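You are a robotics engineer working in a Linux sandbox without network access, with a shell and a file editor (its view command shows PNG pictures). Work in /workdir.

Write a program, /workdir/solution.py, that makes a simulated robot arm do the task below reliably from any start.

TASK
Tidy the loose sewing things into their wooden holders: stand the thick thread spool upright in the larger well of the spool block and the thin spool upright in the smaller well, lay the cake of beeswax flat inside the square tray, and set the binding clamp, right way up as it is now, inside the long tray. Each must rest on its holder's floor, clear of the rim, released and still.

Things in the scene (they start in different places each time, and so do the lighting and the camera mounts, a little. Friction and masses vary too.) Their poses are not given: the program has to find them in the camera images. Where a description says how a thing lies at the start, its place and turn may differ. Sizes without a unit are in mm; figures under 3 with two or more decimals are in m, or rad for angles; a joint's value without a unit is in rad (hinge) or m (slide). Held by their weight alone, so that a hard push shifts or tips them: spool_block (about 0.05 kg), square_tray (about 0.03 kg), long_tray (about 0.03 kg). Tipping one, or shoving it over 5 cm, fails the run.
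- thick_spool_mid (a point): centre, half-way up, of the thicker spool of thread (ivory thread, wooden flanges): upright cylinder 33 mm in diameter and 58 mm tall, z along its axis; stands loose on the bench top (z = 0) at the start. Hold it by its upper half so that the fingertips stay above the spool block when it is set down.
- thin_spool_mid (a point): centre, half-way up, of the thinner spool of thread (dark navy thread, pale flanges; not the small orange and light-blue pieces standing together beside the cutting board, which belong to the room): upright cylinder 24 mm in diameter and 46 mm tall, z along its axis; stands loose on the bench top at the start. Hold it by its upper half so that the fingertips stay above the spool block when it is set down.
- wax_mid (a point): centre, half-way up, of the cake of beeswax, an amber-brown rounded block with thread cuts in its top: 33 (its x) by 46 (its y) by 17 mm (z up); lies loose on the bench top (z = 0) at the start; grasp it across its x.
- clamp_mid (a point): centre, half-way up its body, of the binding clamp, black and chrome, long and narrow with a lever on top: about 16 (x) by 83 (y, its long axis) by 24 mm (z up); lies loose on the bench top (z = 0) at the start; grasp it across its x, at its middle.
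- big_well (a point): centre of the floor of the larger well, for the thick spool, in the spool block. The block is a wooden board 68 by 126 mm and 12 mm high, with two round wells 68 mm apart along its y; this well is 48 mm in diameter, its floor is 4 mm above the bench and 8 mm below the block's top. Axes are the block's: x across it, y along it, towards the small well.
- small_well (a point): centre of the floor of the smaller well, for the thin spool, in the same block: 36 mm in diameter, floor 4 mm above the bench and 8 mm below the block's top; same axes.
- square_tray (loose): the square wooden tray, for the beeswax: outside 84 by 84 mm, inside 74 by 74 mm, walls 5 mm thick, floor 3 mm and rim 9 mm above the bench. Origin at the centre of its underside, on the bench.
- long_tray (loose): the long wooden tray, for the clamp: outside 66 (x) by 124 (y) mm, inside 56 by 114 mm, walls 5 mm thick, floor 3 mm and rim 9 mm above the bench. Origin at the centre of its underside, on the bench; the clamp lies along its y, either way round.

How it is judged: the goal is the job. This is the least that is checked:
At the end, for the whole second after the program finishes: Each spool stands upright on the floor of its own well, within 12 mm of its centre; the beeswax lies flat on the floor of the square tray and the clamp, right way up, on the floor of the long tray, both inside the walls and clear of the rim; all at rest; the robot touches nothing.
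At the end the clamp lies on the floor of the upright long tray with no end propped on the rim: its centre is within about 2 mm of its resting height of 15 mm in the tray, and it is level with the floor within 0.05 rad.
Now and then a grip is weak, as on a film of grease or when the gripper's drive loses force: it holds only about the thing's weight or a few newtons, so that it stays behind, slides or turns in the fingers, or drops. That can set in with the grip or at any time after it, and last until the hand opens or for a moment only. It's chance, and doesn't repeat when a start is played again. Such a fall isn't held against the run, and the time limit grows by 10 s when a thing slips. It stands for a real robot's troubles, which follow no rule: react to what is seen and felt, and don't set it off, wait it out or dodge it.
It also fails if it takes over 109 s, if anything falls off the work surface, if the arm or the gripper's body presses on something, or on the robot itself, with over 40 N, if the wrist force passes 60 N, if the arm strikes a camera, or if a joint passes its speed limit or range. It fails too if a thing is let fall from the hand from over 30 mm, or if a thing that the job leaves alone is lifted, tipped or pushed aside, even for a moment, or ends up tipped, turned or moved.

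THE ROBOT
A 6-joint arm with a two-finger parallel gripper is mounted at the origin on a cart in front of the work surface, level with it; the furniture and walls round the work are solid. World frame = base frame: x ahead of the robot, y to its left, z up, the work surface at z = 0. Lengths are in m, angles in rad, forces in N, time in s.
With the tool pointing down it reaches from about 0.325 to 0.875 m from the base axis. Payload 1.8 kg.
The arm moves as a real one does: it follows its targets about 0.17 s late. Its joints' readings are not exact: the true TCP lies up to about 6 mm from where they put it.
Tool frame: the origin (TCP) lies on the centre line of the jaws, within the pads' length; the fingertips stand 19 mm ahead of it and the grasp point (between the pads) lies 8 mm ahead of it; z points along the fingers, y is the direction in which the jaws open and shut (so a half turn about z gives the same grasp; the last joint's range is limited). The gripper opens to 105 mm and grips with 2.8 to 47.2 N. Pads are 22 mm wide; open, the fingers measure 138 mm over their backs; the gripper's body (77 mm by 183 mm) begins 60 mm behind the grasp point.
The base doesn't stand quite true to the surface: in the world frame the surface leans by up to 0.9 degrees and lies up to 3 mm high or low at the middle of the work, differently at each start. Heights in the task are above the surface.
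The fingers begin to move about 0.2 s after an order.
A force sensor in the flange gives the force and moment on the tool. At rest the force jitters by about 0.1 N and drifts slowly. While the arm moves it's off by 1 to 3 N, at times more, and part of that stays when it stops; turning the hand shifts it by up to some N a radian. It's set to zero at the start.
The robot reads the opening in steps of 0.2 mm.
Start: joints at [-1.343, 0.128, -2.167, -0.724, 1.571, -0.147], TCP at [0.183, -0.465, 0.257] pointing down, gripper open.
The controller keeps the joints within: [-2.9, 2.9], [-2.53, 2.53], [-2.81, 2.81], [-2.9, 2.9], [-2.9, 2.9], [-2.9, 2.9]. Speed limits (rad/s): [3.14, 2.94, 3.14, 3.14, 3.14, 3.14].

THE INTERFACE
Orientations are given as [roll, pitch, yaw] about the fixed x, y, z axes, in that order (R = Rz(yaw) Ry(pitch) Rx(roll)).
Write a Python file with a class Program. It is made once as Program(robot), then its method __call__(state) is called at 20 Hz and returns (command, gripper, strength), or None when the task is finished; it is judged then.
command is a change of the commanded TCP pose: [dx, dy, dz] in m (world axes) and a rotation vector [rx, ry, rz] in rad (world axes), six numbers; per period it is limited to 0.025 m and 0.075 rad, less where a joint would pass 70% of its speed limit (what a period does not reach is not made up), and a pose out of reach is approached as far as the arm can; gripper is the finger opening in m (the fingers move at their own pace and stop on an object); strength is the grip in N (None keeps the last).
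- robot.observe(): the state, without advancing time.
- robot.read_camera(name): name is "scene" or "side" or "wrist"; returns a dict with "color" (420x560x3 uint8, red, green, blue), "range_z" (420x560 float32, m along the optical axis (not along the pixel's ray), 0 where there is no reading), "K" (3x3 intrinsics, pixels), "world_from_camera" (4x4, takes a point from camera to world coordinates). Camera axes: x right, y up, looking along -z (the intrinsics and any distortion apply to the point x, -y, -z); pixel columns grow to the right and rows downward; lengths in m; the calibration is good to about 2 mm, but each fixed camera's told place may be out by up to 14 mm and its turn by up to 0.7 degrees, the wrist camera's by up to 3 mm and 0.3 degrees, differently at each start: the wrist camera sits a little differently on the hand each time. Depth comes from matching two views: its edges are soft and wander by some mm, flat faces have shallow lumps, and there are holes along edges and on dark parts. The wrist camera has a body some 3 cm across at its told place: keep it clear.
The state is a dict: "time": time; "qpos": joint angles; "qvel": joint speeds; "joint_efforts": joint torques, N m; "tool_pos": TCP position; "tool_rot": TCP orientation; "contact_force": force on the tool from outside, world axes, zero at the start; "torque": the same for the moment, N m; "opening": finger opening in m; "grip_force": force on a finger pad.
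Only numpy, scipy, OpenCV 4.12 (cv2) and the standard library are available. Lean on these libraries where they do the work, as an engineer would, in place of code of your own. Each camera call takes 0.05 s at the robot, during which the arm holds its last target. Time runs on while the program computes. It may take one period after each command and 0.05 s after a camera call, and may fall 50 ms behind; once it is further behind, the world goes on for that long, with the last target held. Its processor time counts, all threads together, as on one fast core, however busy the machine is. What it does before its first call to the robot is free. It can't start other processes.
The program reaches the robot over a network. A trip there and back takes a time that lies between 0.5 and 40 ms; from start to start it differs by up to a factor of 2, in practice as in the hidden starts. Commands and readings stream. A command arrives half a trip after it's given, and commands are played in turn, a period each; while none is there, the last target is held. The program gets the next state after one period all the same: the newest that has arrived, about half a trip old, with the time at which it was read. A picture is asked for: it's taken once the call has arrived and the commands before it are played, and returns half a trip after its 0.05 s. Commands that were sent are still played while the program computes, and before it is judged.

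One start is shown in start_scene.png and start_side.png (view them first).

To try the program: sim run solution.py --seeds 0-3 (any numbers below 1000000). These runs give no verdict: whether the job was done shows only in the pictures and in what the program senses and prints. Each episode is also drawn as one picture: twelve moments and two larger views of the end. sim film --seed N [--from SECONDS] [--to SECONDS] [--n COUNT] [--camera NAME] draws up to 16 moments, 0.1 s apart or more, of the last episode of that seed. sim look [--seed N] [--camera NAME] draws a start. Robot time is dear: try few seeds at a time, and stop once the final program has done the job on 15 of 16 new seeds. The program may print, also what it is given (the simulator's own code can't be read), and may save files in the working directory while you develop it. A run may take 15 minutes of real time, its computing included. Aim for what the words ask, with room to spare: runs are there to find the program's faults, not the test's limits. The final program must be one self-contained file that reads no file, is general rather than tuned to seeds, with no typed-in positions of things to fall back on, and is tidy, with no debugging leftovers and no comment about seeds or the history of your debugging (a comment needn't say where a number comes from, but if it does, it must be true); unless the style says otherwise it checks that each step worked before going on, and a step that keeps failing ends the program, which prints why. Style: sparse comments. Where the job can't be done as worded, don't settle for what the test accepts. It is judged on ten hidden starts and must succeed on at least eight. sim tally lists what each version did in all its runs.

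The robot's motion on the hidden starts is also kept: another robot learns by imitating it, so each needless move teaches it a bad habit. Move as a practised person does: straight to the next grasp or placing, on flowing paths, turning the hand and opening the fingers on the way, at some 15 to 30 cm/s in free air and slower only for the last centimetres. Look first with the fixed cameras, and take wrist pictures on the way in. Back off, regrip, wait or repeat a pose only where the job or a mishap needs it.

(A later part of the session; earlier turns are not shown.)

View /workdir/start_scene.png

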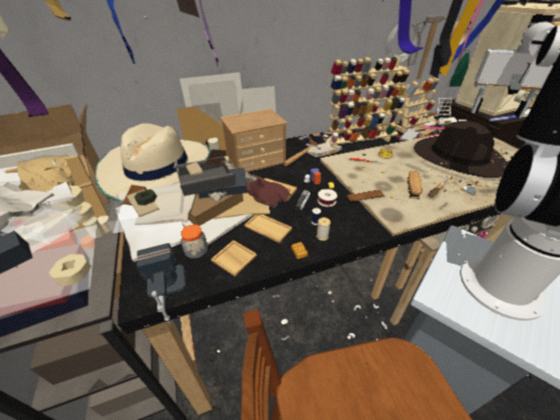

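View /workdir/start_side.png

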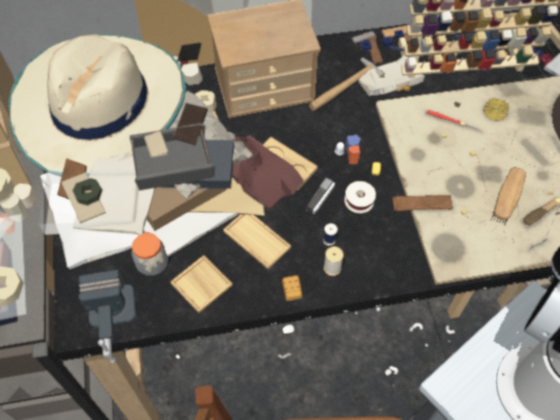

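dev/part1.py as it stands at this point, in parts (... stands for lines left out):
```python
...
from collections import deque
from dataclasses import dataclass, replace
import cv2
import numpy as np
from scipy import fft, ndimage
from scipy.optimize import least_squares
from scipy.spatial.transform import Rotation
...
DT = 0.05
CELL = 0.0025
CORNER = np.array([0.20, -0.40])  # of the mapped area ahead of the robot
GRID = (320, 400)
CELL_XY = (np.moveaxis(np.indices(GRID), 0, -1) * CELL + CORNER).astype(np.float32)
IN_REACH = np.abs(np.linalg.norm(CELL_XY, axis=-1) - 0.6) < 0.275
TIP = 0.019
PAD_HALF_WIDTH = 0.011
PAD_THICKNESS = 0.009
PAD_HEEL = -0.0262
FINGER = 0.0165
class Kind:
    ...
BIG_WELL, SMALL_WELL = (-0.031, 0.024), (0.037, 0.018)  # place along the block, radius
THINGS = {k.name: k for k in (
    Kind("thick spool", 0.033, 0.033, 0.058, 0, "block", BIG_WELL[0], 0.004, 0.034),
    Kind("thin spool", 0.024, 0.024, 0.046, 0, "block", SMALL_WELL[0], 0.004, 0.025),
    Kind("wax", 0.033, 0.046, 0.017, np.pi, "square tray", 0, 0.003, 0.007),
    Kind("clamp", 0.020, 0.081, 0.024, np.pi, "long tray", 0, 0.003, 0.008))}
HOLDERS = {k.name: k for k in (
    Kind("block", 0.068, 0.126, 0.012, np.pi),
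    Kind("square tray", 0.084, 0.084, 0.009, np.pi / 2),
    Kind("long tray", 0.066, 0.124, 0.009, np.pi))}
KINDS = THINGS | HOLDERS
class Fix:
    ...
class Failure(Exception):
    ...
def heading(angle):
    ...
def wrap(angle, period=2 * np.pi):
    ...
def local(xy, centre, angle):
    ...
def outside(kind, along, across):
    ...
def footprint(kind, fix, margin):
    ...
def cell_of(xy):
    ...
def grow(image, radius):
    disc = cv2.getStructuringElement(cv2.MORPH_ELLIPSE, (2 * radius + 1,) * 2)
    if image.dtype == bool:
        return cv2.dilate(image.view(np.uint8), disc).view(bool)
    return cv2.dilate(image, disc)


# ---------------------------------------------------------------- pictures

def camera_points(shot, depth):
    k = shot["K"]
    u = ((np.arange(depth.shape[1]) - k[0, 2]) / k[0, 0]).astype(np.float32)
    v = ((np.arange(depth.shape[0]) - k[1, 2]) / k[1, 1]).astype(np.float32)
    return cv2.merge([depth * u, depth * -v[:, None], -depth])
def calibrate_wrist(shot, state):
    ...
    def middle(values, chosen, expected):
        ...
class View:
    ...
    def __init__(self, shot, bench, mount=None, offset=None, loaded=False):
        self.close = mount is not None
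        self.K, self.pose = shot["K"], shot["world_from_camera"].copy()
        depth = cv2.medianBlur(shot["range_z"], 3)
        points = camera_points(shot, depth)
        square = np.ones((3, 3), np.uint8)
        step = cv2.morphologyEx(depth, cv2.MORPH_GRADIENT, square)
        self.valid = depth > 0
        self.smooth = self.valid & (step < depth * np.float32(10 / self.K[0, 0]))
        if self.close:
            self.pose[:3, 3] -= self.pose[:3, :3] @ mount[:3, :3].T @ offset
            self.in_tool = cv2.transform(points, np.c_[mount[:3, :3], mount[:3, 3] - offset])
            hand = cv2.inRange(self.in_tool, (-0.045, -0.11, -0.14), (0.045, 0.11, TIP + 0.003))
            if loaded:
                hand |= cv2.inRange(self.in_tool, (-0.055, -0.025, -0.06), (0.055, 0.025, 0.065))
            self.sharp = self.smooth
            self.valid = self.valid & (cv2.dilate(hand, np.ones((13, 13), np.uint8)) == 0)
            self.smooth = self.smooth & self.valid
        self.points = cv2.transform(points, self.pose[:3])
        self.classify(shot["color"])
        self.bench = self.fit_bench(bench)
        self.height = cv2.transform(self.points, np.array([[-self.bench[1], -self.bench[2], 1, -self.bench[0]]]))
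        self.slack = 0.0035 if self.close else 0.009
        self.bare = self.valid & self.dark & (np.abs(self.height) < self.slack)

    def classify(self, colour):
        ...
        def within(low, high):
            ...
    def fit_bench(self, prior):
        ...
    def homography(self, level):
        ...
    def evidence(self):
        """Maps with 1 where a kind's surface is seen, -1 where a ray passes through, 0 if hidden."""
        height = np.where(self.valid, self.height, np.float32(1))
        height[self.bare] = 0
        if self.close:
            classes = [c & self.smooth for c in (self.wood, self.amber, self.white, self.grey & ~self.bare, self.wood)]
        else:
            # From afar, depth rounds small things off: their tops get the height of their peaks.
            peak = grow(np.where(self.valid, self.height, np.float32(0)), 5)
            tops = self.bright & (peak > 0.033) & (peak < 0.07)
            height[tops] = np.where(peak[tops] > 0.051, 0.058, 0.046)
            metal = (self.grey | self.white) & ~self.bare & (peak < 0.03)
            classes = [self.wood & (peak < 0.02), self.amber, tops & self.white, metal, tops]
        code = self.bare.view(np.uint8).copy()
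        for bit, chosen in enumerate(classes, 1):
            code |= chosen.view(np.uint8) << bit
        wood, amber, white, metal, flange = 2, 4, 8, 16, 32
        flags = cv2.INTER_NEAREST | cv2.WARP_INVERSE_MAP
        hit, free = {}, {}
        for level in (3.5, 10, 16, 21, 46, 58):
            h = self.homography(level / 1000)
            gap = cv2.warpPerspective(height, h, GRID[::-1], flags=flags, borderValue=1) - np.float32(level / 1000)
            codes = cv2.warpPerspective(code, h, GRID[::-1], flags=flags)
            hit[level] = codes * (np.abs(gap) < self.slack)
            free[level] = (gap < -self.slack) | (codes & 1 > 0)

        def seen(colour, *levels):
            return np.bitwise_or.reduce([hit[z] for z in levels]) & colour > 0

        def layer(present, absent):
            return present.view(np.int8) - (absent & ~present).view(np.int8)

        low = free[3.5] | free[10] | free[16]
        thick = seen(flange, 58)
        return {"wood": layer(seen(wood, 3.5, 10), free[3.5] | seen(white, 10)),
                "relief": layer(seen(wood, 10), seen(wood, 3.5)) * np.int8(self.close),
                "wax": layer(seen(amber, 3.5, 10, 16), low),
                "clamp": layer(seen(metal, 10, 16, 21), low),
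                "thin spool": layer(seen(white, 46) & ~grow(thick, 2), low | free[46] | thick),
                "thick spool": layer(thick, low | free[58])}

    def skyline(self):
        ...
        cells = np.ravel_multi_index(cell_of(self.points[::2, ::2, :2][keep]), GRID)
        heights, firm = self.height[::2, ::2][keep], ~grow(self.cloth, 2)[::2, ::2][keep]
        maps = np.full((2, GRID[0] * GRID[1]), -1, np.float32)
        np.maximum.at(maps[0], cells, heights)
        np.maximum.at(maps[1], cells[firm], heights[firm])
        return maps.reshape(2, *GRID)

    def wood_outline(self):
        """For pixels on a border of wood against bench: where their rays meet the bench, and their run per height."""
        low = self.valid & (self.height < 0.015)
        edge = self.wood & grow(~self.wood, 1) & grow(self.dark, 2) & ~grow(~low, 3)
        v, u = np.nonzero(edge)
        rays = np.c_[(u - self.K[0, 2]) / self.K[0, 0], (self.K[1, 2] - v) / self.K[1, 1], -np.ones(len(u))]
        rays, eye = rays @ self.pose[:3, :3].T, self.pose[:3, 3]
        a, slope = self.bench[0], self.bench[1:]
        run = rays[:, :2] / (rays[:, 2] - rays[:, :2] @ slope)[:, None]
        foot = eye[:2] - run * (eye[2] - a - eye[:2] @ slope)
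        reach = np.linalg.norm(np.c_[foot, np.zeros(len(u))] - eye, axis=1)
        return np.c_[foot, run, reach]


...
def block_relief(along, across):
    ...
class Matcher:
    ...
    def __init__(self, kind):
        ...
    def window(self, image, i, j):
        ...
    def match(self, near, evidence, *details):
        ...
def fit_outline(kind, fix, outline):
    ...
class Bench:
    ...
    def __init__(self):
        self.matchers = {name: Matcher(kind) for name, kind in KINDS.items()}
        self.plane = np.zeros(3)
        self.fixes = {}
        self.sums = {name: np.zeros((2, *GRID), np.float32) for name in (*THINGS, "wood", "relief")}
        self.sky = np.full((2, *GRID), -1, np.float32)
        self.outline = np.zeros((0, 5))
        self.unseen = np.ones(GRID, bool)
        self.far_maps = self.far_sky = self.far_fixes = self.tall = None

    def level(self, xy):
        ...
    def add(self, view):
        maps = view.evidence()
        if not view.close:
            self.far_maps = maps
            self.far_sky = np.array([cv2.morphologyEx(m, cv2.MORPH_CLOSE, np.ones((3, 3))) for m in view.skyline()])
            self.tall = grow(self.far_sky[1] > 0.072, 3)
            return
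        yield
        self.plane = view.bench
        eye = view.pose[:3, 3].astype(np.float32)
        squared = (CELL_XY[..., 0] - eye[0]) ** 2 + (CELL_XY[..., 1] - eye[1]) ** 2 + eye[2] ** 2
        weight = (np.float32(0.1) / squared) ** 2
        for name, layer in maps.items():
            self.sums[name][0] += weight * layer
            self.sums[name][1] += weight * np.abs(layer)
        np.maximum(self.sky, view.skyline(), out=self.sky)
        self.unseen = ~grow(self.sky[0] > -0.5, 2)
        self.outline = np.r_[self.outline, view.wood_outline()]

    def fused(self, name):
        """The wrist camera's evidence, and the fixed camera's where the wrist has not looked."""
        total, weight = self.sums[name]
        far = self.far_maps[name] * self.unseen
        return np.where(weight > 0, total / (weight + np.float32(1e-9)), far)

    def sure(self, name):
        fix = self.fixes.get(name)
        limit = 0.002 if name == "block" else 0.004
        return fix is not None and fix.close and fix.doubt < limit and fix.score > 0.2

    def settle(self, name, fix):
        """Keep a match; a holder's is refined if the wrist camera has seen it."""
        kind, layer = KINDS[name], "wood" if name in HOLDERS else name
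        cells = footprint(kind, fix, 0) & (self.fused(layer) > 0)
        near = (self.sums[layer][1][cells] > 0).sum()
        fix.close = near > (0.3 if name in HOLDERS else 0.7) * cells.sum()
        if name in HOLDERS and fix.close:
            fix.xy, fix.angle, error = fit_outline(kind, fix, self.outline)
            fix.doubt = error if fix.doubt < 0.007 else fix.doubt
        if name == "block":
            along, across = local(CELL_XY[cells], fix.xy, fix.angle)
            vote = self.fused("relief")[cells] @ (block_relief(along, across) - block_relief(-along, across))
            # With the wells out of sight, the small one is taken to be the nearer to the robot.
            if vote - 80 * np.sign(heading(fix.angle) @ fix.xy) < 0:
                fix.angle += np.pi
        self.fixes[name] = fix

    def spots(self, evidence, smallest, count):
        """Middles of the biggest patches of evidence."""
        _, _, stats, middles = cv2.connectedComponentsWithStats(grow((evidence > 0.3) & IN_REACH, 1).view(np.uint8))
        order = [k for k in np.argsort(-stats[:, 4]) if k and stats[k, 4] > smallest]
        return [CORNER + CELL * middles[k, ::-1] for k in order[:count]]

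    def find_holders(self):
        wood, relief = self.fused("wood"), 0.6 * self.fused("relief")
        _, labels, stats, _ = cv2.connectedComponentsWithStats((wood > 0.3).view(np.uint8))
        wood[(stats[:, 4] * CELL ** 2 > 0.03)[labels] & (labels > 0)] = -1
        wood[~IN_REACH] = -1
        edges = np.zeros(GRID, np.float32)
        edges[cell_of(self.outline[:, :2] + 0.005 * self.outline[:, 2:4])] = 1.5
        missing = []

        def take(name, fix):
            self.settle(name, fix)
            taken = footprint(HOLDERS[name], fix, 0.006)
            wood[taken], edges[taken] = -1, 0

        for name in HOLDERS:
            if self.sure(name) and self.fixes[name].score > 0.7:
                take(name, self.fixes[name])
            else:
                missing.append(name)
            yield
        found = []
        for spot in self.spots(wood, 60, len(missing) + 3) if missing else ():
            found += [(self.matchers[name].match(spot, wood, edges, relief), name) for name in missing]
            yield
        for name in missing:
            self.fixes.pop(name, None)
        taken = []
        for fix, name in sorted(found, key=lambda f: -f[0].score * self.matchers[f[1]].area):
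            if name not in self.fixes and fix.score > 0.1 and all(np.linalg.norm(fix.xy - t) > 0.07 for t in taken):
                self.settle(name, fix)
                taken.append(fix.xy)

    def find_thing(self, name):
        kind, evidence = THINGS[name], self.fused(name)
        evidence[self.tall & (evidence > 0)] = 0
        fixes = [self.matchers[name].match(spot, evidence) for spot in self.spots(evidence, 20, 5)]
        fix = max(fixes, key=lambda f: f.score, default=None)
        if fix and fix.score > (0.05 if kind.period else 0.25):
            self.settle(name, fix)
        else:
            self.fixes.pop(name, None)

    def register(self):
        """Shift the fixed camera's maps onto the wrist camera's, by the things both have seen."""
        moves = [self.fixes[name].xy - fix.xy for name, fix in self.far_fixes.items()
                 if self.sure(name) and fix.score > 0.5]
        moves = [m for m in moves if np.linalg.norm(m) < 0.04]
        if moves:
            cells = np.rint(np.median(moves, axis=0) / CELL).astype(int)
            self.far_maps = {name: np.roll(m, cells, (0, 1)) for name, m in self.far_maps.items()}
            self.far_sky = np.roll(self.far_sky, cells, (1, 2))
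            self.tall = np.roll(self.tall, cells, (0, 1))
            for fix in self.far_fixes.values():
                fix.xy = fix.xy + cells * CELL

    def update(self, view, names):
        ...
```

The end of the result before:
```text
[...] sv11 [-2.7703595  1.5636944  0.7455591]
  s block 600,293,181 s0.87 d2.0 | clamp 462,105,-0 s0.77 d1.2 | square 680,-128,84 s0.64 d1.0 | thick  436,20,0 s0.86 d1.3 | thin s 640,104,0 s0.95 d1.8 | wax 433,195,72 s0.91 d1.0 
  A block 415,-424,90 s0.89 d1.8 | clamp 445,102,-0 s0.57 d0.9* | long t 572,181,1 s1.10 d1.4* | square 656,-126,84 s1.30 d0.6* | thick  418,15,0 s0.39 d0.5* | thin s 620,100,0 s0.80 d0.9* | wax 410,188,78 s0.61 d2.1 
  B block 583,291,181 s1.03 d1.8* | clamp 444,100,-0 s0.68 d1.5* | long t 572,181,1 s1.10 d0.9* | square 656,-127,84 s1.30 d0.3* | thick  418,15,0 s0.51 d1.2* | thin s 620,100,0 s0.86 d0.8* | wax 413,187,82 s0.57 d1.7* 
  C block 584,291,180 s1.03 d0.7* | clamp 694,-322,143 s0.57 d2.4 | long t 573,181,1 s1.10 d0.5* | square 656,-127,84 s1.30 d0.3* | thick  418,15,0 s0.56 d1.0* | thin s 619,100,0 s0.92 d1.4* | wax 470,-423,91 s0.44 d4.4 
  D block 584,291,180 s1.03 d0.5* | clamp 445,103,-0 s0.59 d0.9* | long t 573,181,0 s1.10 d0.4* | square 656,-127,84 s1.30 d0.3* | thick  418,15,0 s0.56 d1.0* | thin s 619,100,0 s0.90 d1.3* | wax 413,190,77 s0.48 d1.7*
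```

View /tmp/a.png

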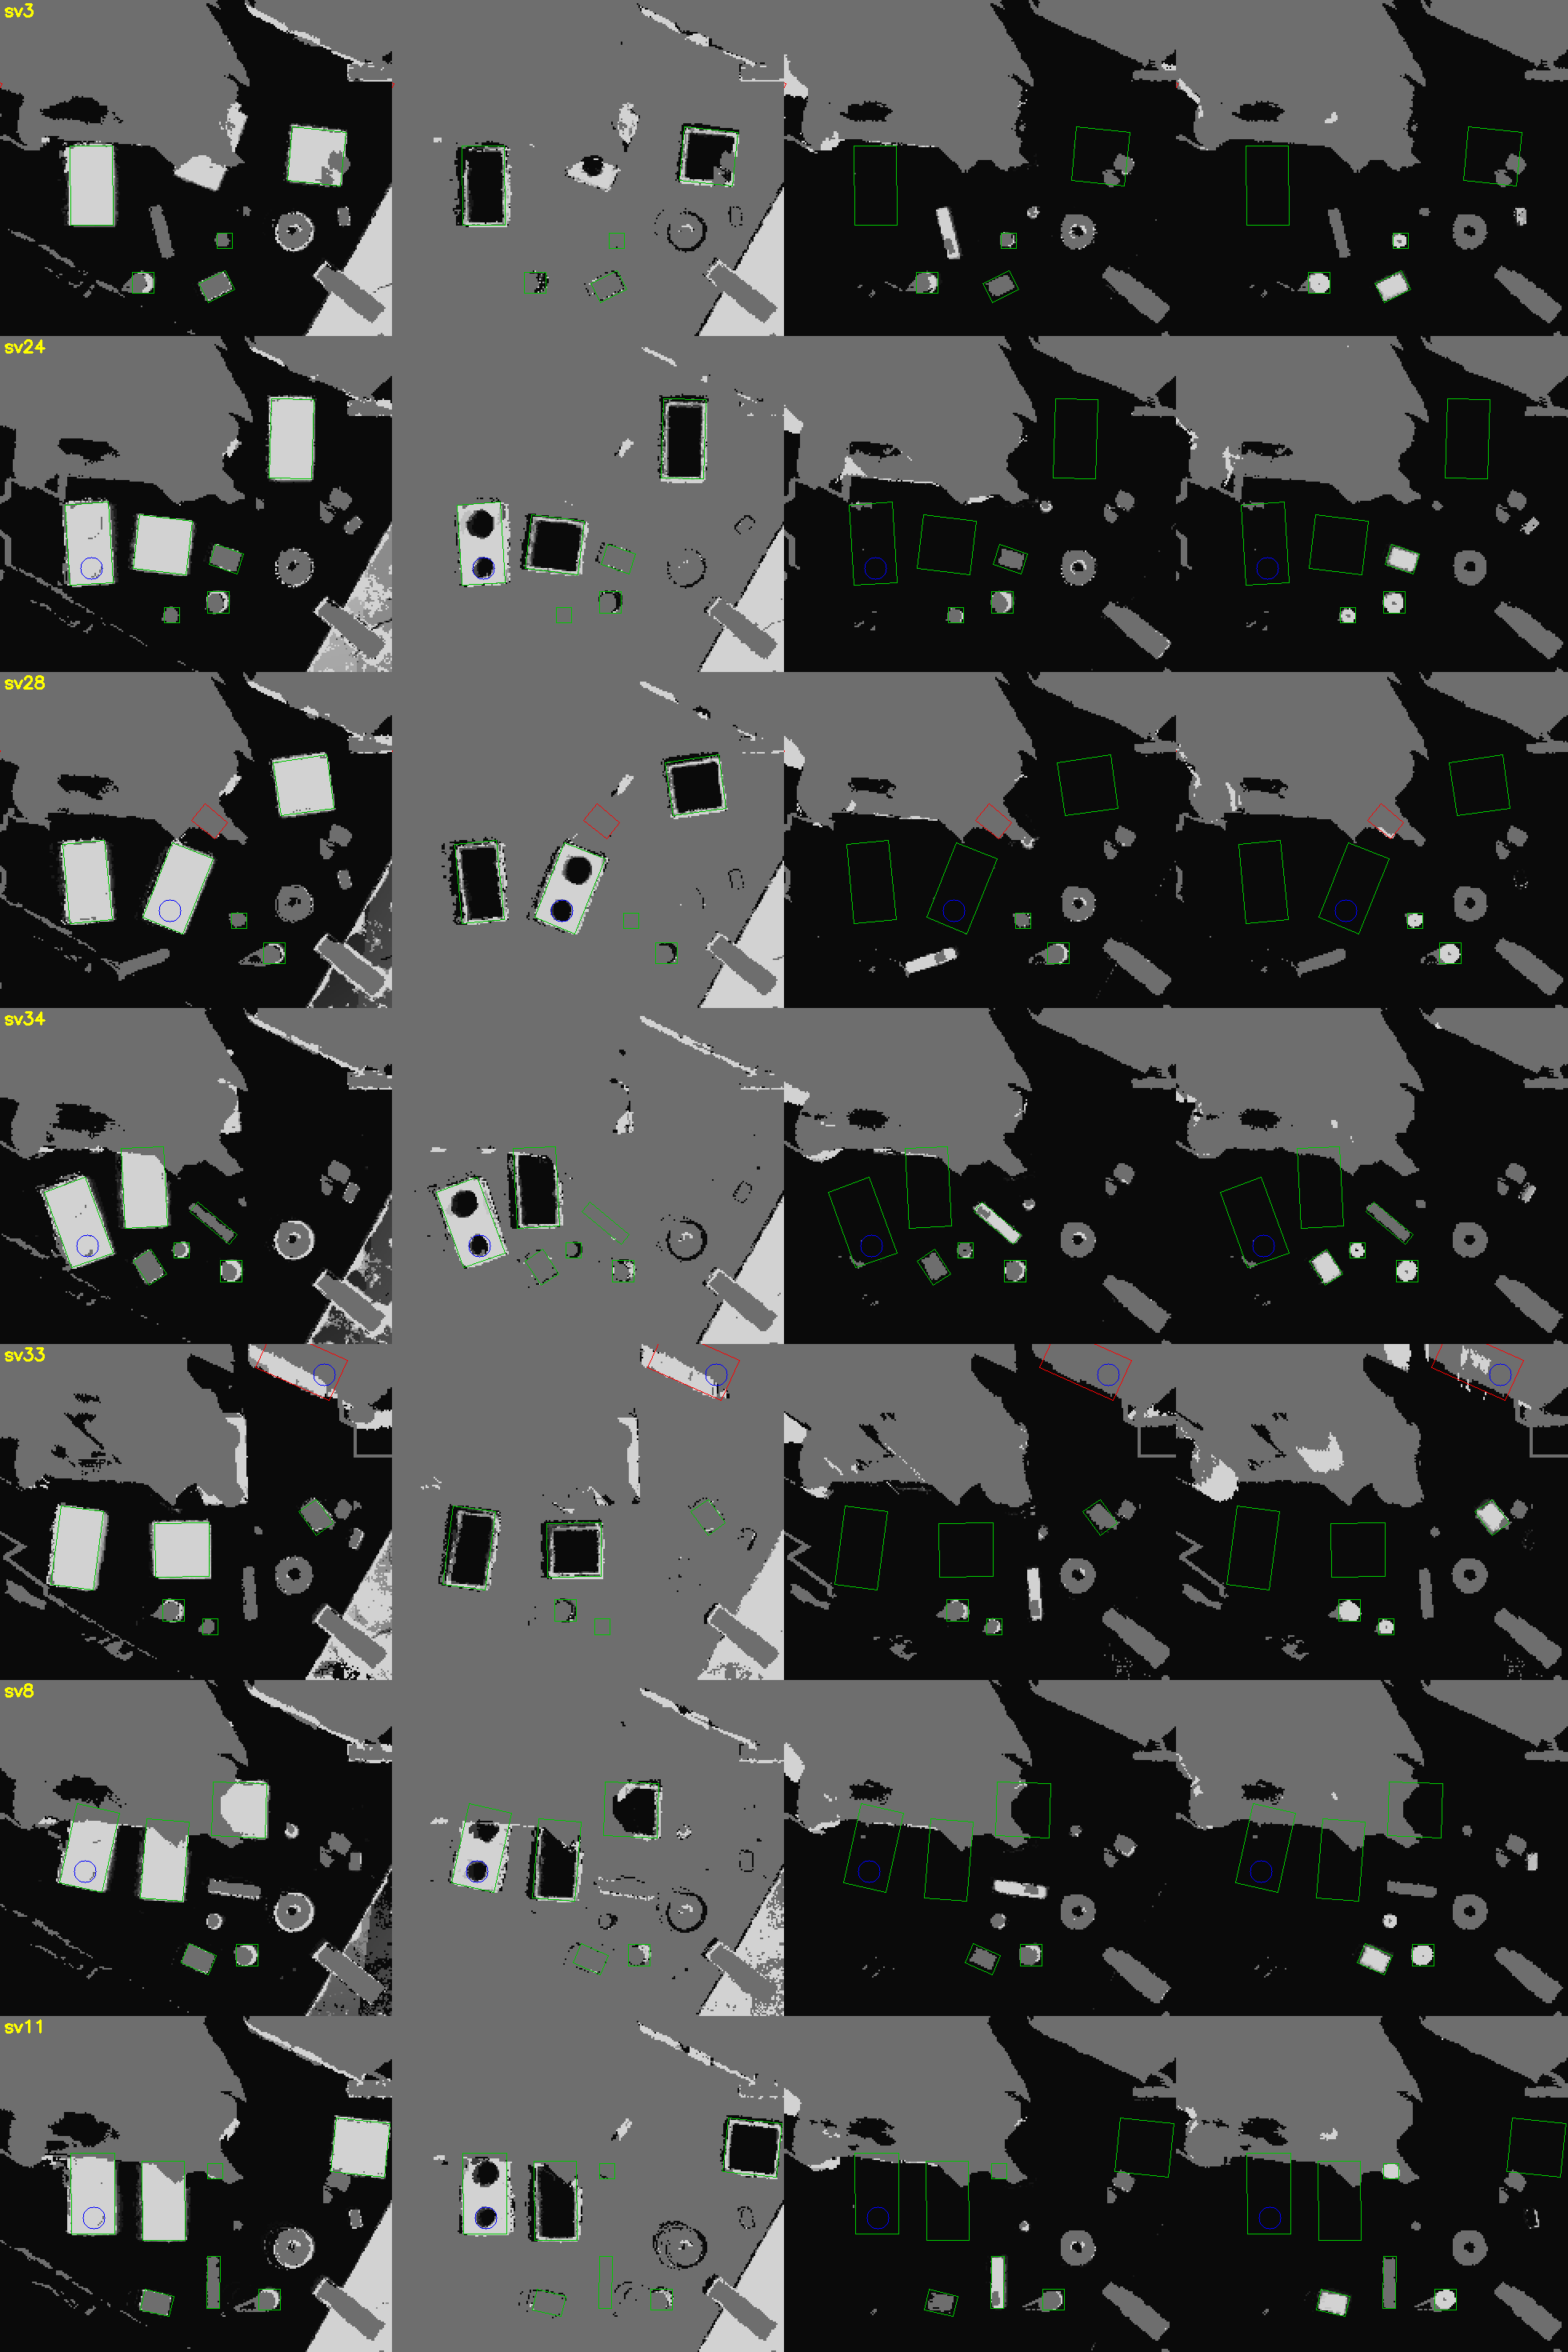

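```bash
cd /workdir/dev; cat > ed.py <<'E'
class Ed:
    def __init__(s,f): s.f=f; s.s=open(f).read()
    def rep(s,a,b,n=1):
        assert s.s.count(a)==n,(s.s.count(a),a)
        s.s=s.s.replace(a,b)
    def between(s,a,b,new):
        assert s.s.count(a)==1,(s.s.count(a),a)
        i=s.s.index(a);j=s.s.index(b,i) if b else len(s.s);s.s=s.s[:i]+new+s.s[j:]
    def save(s): open(s.f,'w').write(s.s)
E
python3 - <<'E'
from ed import Ed
e=Ed('part1.py')
e.rep("height = np.where(self.valid, self.height, np.float32(1))","height = np.where(self.smooth if self.close else self.valid, self.height, np.float32(1))")
e.rep("[c & self.smooth for c in (self.wood, self.amber, self.white, self.grey & ~self.bare, self.wood)]","[self.wood, self.amber, self.white, self.grey & ~self.bare, self.wood]")
e.rep("self.valid = self.valid & (cv2.dilate","self.valid = self.valid & (depth < 0.65) & (cv2.dilate")
e.rep('free[3.5] | seen(white, 10))','free[3.5])')
e.rep('''    def wood_outline(self):''','''    def work_area(self):
        """Cells of the dark bench top, with what stands on it or lies under cloth; and the cloth's cells."""
        def patch(pixels):
            cells = np.zeros(GRID, bool)
            cells[cell_of(self.points[pixels][:, :2])] = True
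            return biggest(~grow(~grow(cells, 1), 2))

        cloth = patch(self.cloth & self.valid & (np.abs(self.height - 0.04) < 0.03))
        near = ndimage.distance_transform_edt(~patch(self.bare)) * CELL < 0.06
        bench = ndimage.distance_transform_edt(near) * CELL > 0.054
        return (bench | grow(cloth, 8)) & IN_REACH, cloth

    def wood_outline(self):''')
e.rep('''# ---------------------------------------------------------------- pictures''','''def biggest(mask):
    count, labels, stats, _ = cv2.connectedComponentsWithStats(mask.view(np.uint8))
    return labels == 1 + stats[1:, 4].argmax() if count > 1 else mask


# ---------------------------------------------------------------- pictures''')
e.rep('''            self.tall = grow(self.far_sky[1] > 0.072, 3)
''','''            self.area, self.cloth = view.work_area()
''')
e.rep('''            self.tall = np.roll(self.tall, cells, (0, 1))
''','''            self.area, self.cloth = np.roll([self.area, self.cloth], cells, (1, 2))
''')
e.rep("self.far_fixes = self.tall = None","self.far_fixes = self.area = self.cloth = None")
e.rep('''        return np.where(weight > 0, total / (weight + np.float32(1e-9)), far)
''','''        evidence = np.where(weight > 0, total / (weight + np.float32(1e-9)), far)
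        return np.where(self.area, evidence, np.minimum(evidence, 0))
''')
e.between("        _, labels, stats, _ = cv2.connectedComponentsWithStats((wood","        edges = np.zeros","")
e.rep("        missing = []\n","        edges *= self.area\n        missing = []\n")
e.rep("grow((evidence > 0.3) & IN_REACH, 1)","grow(evidence > 0.3, 1)")
e.rep("        evidence[self.tall & (evidence > 0)] = 0\n","")
e.rep("key=lambda f: f.score, default=None)","key=lambda f: f.score * (2 if self.seen_close(name, f) else 1), default=None)")
e.between('''        kind, layer = KINDS[name]''','''        if name in HOLDERS and fix.close''','''        kind = KINDS[name]
        fix.close = self.seen_close(name, fix)
''')
e.rep("            along, across = local(CELL_XY[cells]","            cells = footprint(kind, fix, 0)\n            along, across = local(CELL_XY[cells]")
e.rep('''    def settle(self''','''    def seen_close(self, name, fix):
        layer = "wood" if name in HOLDERS else name
        cells = footprint(KINDS[name], fix, 0)
        near = (self.sums[layer][0][cells] > 0).sum()
        far = ((self.far_maps[layer][cells] > 0) & self.unseen[cells] & (self.sums[layer][1][cells] == 0)).sum()
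        return near > (0.5 if name in HOLDERS else 2) * far

    def settle(self''')
e.save()
E
python3 tp.py part1 sv3 sv24 sv28 sv34 sv33 sv8 sv11 | cut -c1-290| grep -v mov; python3 tp.py part1 sv3 sv34 sv33 sv24 >/dev/null
```

View /tmp/a.png

```text
sv3 [-0.32551402  1.1583977  -0.8318685 ]
  s block 573,289,180 s0.98 d1.7 | clamp 500,180,15 s0.81 d0.5 | long t 630,107,160 s0.14 d4.2 | square 617,-58,85 s0.79 d1.2 | thick  420,213,0 s0.81 d1.1 | thin s 487,88,0 s0.76 d0.9 | wax 415,100,115 s0.87 d1.2 [4, 26, 8, 7, 7, 8, 0, 0, 0, 9, 9, 8, 9, 9, 8, 2]
  A block 573,289,180 s0.98 d1.7 | clamp 497,180,15 s0.55 d0.3* | long t 633,109,158 s0.23 d1.2* | square 618,-58,84 s1.05 d0.5* | thick  420,214,0 s0.53 d1.2 | thin s 487,88,0 s0.40 d1.5* | wax 415,98,115 s0.53 d1.1* [5, 7, 3, 6, 5, 2, 8, 1, 1, 0, 7, 7, 6, 6, 6, 2]
  B block 635,109,158 s0.48 d0.6* | clamp 498,180,14 s0.60 d1.1* | long t 571,294,-0 s1.06 d1.8* | square 617,-58,84 s1.05 d0.3* | thick  421,215,0 s0.37 d1.5 | thin s 487,88,0 s0.43 d1.4* | wax 415,97,114 s0.59 d0.9* [5, 7, 3, 5, 4, 4, 8, 1, 2, 1, 3, 3, 3, 3, 2]
  C block 635,108,159 s0.64 d0.5* | clamp 497,180,15 s0.64 d0.7* | long t 571,293,0 s1.06 d0.6* | square 617,-59,84 s1.05 d0.2* | thick  420,213,0 s0.73 d1.1* | thin s 485,87,0 s0.63 d0.8* | wax 413,98,117 s0.61 d1.0* [5, 7, 4, 5, 3, 6, 8, 1, 2, 1, 4, 3, 3, 3, 2]
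  D block 635,108,159 s0.65 d0.4* | clamp 497,180,15 s0.70 d0.7* | long t 571,293,1 s1.06 d0.4* | square 617,-59,84 s1.05 d0.2* | thick  420,213,0 s0.79 d0.8* | thin s 485,87,0 s0.61 d0.9* | wax 414,98,116 s0.64 d1.5* [5, 7, 3, 5, 3, 5, 8, 1, 2, 1, 4, 3, 3, 3, 2]
sv24 [ 1.7053475  -1.2542735   0.77429414]
  s block 707,-30,180 s1.00 d1.1 | clamp 522,308,5 s0.73 d1.7 | long t 545,285,5 s0.95 d1.0 | square 542,172,84 s0.99 d1.5 | thick  450,88,0 s0.76 d0.3 | thin s 433,160,0 s0.81 d0.5 | wax 523,73,70 s0.89 d1.9 
  A block 535,293,185 s0.99 d1.0 | clamp 522,308,5 s0.73 d1.7 | long t 701,-19,-1 s0.89 d0.8* | square 535,184,83 s1.31 d1.3* | wax 514,81,71 s0.49 d1.9* 
  B block 538,297,183 s1.00 d3.3 | clamp 726,439,70 s0.29 d5.8 | long t 702,-19,-1 s0.89 d0.4* | square 535,183,83 s1.31 d0.7* | thick  445,96,0 s0.60 d1.5* | wax 514,81,71 s0.58 d1.8* 
  C block 537,296,184 s1.13 d0.6* | clamp 726,437,70 s0.29 d5.8 | long t 701,-19,-1 s0.89 d0.3* | square 535,183,83 s1.31 d0.4* | thick  445,95,0 s0.80 d0.3* | thin s 425,168,0 s0.61 d0.5* | wax 512,82,73 s0.61 d1.2* 
  D block 537,297,183 s1.13 d0.5* | clamp 726,437,70 s0.29 d5.8 | long t 701,-19,-1 s0.89 d0.3* | square 535,182,83 s1.31 d0.3* | thick  445,95,0 s0.81 d0.4* | thin s 425,168,0 s0.67 d0.2* | wax 512,83,72 s0.68 d0.8* 
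sv28 [ 0.674217  -0.4329458  1.3928432]
  s block 534,304,185 s0.98 d1.7 | clamp 408,216,105 s0.70 d3.5 | long t 523,162,159 s0.95 d2.0 | square 683,-36,10 s0.98 d1.4 | thick  418,17,0 s0.75 d0.7 | thin s 473,70,0 s0.82 d0.0 
  A block 524,158,158 s1.38 d1.1* | clamp 410,210,104 s0.44 d2.7 | long t 536,299,5 s0.98 d1.7 | square 685,-39,8 s1.02 d0.6* | thick  420,10,0 s0.65 d0.3* | thin s 473,64,0 s0.48 d1.2* 
  B block 524,159,158 s1.38 d0.7* | clamp 410,206,109 s0.43 d1.6 | long t 534,300,6 s1.01 d1.9* | square 684,-38,8 s1.02 d0.3* | thick  421,10,0 s0.68 d1.5* | thin s 473,63,0 s0.57 d1.6* 
  C block 523,159,158 s1.38 d0.3* | clamp 410,207,110 s0.53 d0.5* | long t 533,300,6 s1.01 d0.5* | square 684,-38,8 s1.02 d0.2* | thick  420,10,0 s0.71 d0.7* | thin s 473,63,0 s0.67 d1.1* | wax 628,108,50 s0.08 d3.6 
  D block 524,158,158 s1.38 d0.3* | clamp 410,207,110 s0.63 d0.3* | long t 533,300,6 s1.01 d0.4* | square 684,-38,8 s1.02 d0.2* | thick  420,10,0 s0.71 d0.7* | thin s 473,63,0 s0.67 d1.1* | wax 628,108,50 s0.08 d3.6 
sv34 [-2.5395937  -0.6789416   0.03966503]
  s block 525,310,200 s0.94 d0.8 | clamp 525,105,45 s0.82 d0.7 | long t 573,210,4 s0.68 d1.9 | thick  442,77,0 s0.64 d0.3 | thin s 478,154,0 s0.73 d1.6 | wax 452,203,31 s0.89 d0.9 
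  A block 530,310,200 s0.94 d0.8 | clamp 525,105,50 s0.47 d0.5* | long t 580,211,4 s0.94 d2.2* | square 607,-245,60 s0.26 d0.6* | thick  450,77,0 s0.69 d1.2* | thin s 483,155,0 s0.27 d1.4* | wax 457,202,33 s0.29 d1.1* 
  B block 526,313,200 s1.06 d1.7* | clamp 525,104,50 s0.56 d1.5* | long t 580,212,4 s0.94 d1.0* | square 607,-245,60 s0.26 d0.6* | thick  450,75,0 s0.75 d1.1* | thin s 483,154,0 s0.39 d1.6* | wax 457,202,32 s0.29 d1.5* 
  C block 526,314,200 s1.06 d0.5* | clamp 525,103,50 s0.62 d0.8* | long t 581,212,4 s0.94 d0.6* | square 607,-245,60 s0.28 d0.6* | thick  450,75,0 s0.83 d0.5* | thin s 482,153,0 s0.65 d0.5* | wax 456,202,33 s0.60 d1.6* 
  D block 526,313,200 s1.06 d0.4* | clamp 525,103,50 s0.59 d1.1* | long t 581,211,3 s0.94 d0.4* | square 607,-245,60 s0.26 d0.6* | thick  450,75,0 s0.82 d0.3* | thin s 482,153,0 s0.64 d0.4* | wax 456,202,33 s0.62 d1.5* 
sv33 [1.9435995 0.8198917 1.0138713]
  s block 533,314,171 s0.98 d2.2 | clamp 462,50,10 s0.69 d1.2 | square 530,152,0 s0.96 d1.0 | thick  435,170,0 s0.94 d0.2 | thin s 410,112,0 s0.73 d0.6 | wax 580,-55,36 s0.55 d0.9 
  top block 489,-171,150 s0.16 d13.1 | clamp 473,45,5 s0.47 d1.2* | long t 544,318,170 s1.06 d0.8* | square 541,153,1 s1.11 d0.4* | thick  445,167,0 s0.69 d0.2* | thin s 420,110,0 s0.45 d0.9* | wax 594,-56,41 s0.67 d1.8* 
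  right block 684,88,182 s0.35 d1.2* | clamp 473,45,5 s0.55 d1.1* | long t 544,318,171 s1.06 d0.9* | square 541,153,1 s1.11 d0.4* | thick  445,167,0 s0.69 d0.2* | thin s 420,110,0 s0.53 d1.1* | wax 593,-58,39 s0.63 d1.2* 
  front20 block 684,88,182 s0.35 d1.1* | clamp 472,45,5 s0.54 d1.0* | long t 543,316,173 s1.06 d0.6* | square 540,152,1 s1.11 d0.3* | thick  445,167,0 s0.78 d1.0* | thin s 420,109,0 s0.59 d1.3* | wax 592,-58,39 s0.66 d1.1* 
  front37 block 681,88,182 s0.34 d0.8* | clamp 471,45,5 s0.50 d1.2* | long t 543,316,173 s1.06 d0.5* | square 540,152,1 s1.11 d0.3* | thick  445,167,0 s0.80 d1.2* | thin s 420,108,0 s0.63 d1.2* | wax 591,-58,36 s0.66 d1.6* 
  front50 block 681,88,182 s0.35 d0.6* | clamp 638,477,62 s0.64 d2.3* | long t 543,316,172 s1.06 d0.5* | square 540,151,1 s1.11 d0.2* | thick  445,167,0 s0.80 d1.2* | thin s 420,108,0 s0.63 d1.2* | wax 591,-58,36 s0.66 d1.6* 
sv8 [-1.3869852  -0.3748592  -0.56590885]
  s block 573,159,175 s0.70 d1.7 | clamp 530,48,90 s0.69 d1.0 | thick  425,35,0 s0.83 d0.3 | thin s 480,83,0 s0.76 d0.4 | wax 422,108,65 s0.95 d1.0 
  A block 590,-227,150 s0.27 d0.5* | clamp 533,68,83 s0.14 d1.8 | long t 579,179,-4 s0.97 d1.3* | square 659,62,-2 s0.51 d1.6* | thick  431,52,0 s0.65 d1.6* | thin s 485,102,0 s0.63 d1.0* | wax 425,124,67 s0.09 d1.6 
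  B block 598,297,168 s0.89 d2.2 | clamp 535,67,82 s0.39 d1.5* | long t 579,179,-4 s0.97 d0.9* | square 659,63,-2 s1.02 d0.6* | thick  432,50,0 s0.72 d1.3* | thin s 485,102,0 s0.62 d1.2* | wax 427,122,68 s0.48 d1.9* 
  C block 599,296,168 s0.89 d0.8* | clamp 535,68,80 s0.59 d0.8* | long t 580,179,-4 s0.97 d0.5* | square 658,62,-2 s1.02 d0.5* | thick  430,52,0 s0.79 d1.0* | thin s 485,102,0 s0.52 d0.7* | wax 425,125,67 s0.56 d1.3* 
  D block 599,296,168 s0.89 d0.5* | clamp 535,68,80 s0.60 d1.1* | long t 580,179,-4 s0.97 d0.4* | square 658,62,-2 s1.02 d0.5* | thick  430,52,0 s0.79 d1.0* | thin s 485,102,0 s0.57 d0.7* | wax 425,126,67 s0.63 d1.4* 
sv11 [-2.7703595  1.5636944  0.7455591]
  s block 589,180,177 s0.59 d2.6 | clamp 462,105,-0 s0.77 d1.2 | long t 667,-130,137 s0.21 d4.4 | square 580,291,-2 s0.74 d1.9 | thick  436,20,0 s0.86 d1.3 | thin s 640,104,0 s0.95 d1.8 | wax 433,195,72 s0.91 d1.0 
  A block 582,292,185 s0.60 d1.5 | clamp 444,103,-0 s0.59 d1.3* | long t 572,181,1 s0.93 d1.4* | square 656,-126,84 s1.26 d0.6* | thick  417,18,0 s0.65 d0.4* | thin s 620,100,0 s0.80 d0.9* | wax 411,188,80 s0.60 d2.4 
  B block 583,291,181 s0.77 d1.8* | clamp 444,101,-0 s0.68 d1.9* | long t 572,181,1 s0.93 d0.9* | square 656,-127,84 s1.26 d0.3* | thick  418,17,0 s0.68 d0.7* | thin s 620,100,0 s0.87 d0.8* | wax 414,187,80 s0.68 d1.4* 
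  C block 584,291,180 s0.77 d0.7* | clamp 445,103,0 s0.61 d1.0* | long t 573,181,1 s0.93 d0.5* | square 656,-127,84 s1.26 d0.3* | thick  418,17,0 s0.72 d0.8* | thin s 619,100,0 s0.92 d1.4* | wax 413,190,75 s0.58 d1.0* 
  D block 584,291,180 s0.77 d0.5* | clamp 445,103,-0 s0.66 d0.8* | long t 573,181,0 s0.93 d0.4* | square 656,-127,84 s1.26 d0.3* | thick  418,17,0 s0.72 d0.8* | thin s 619,100,0 s0.91 d1.3* | wax 413,191,77 s0.59 d1.8*
```

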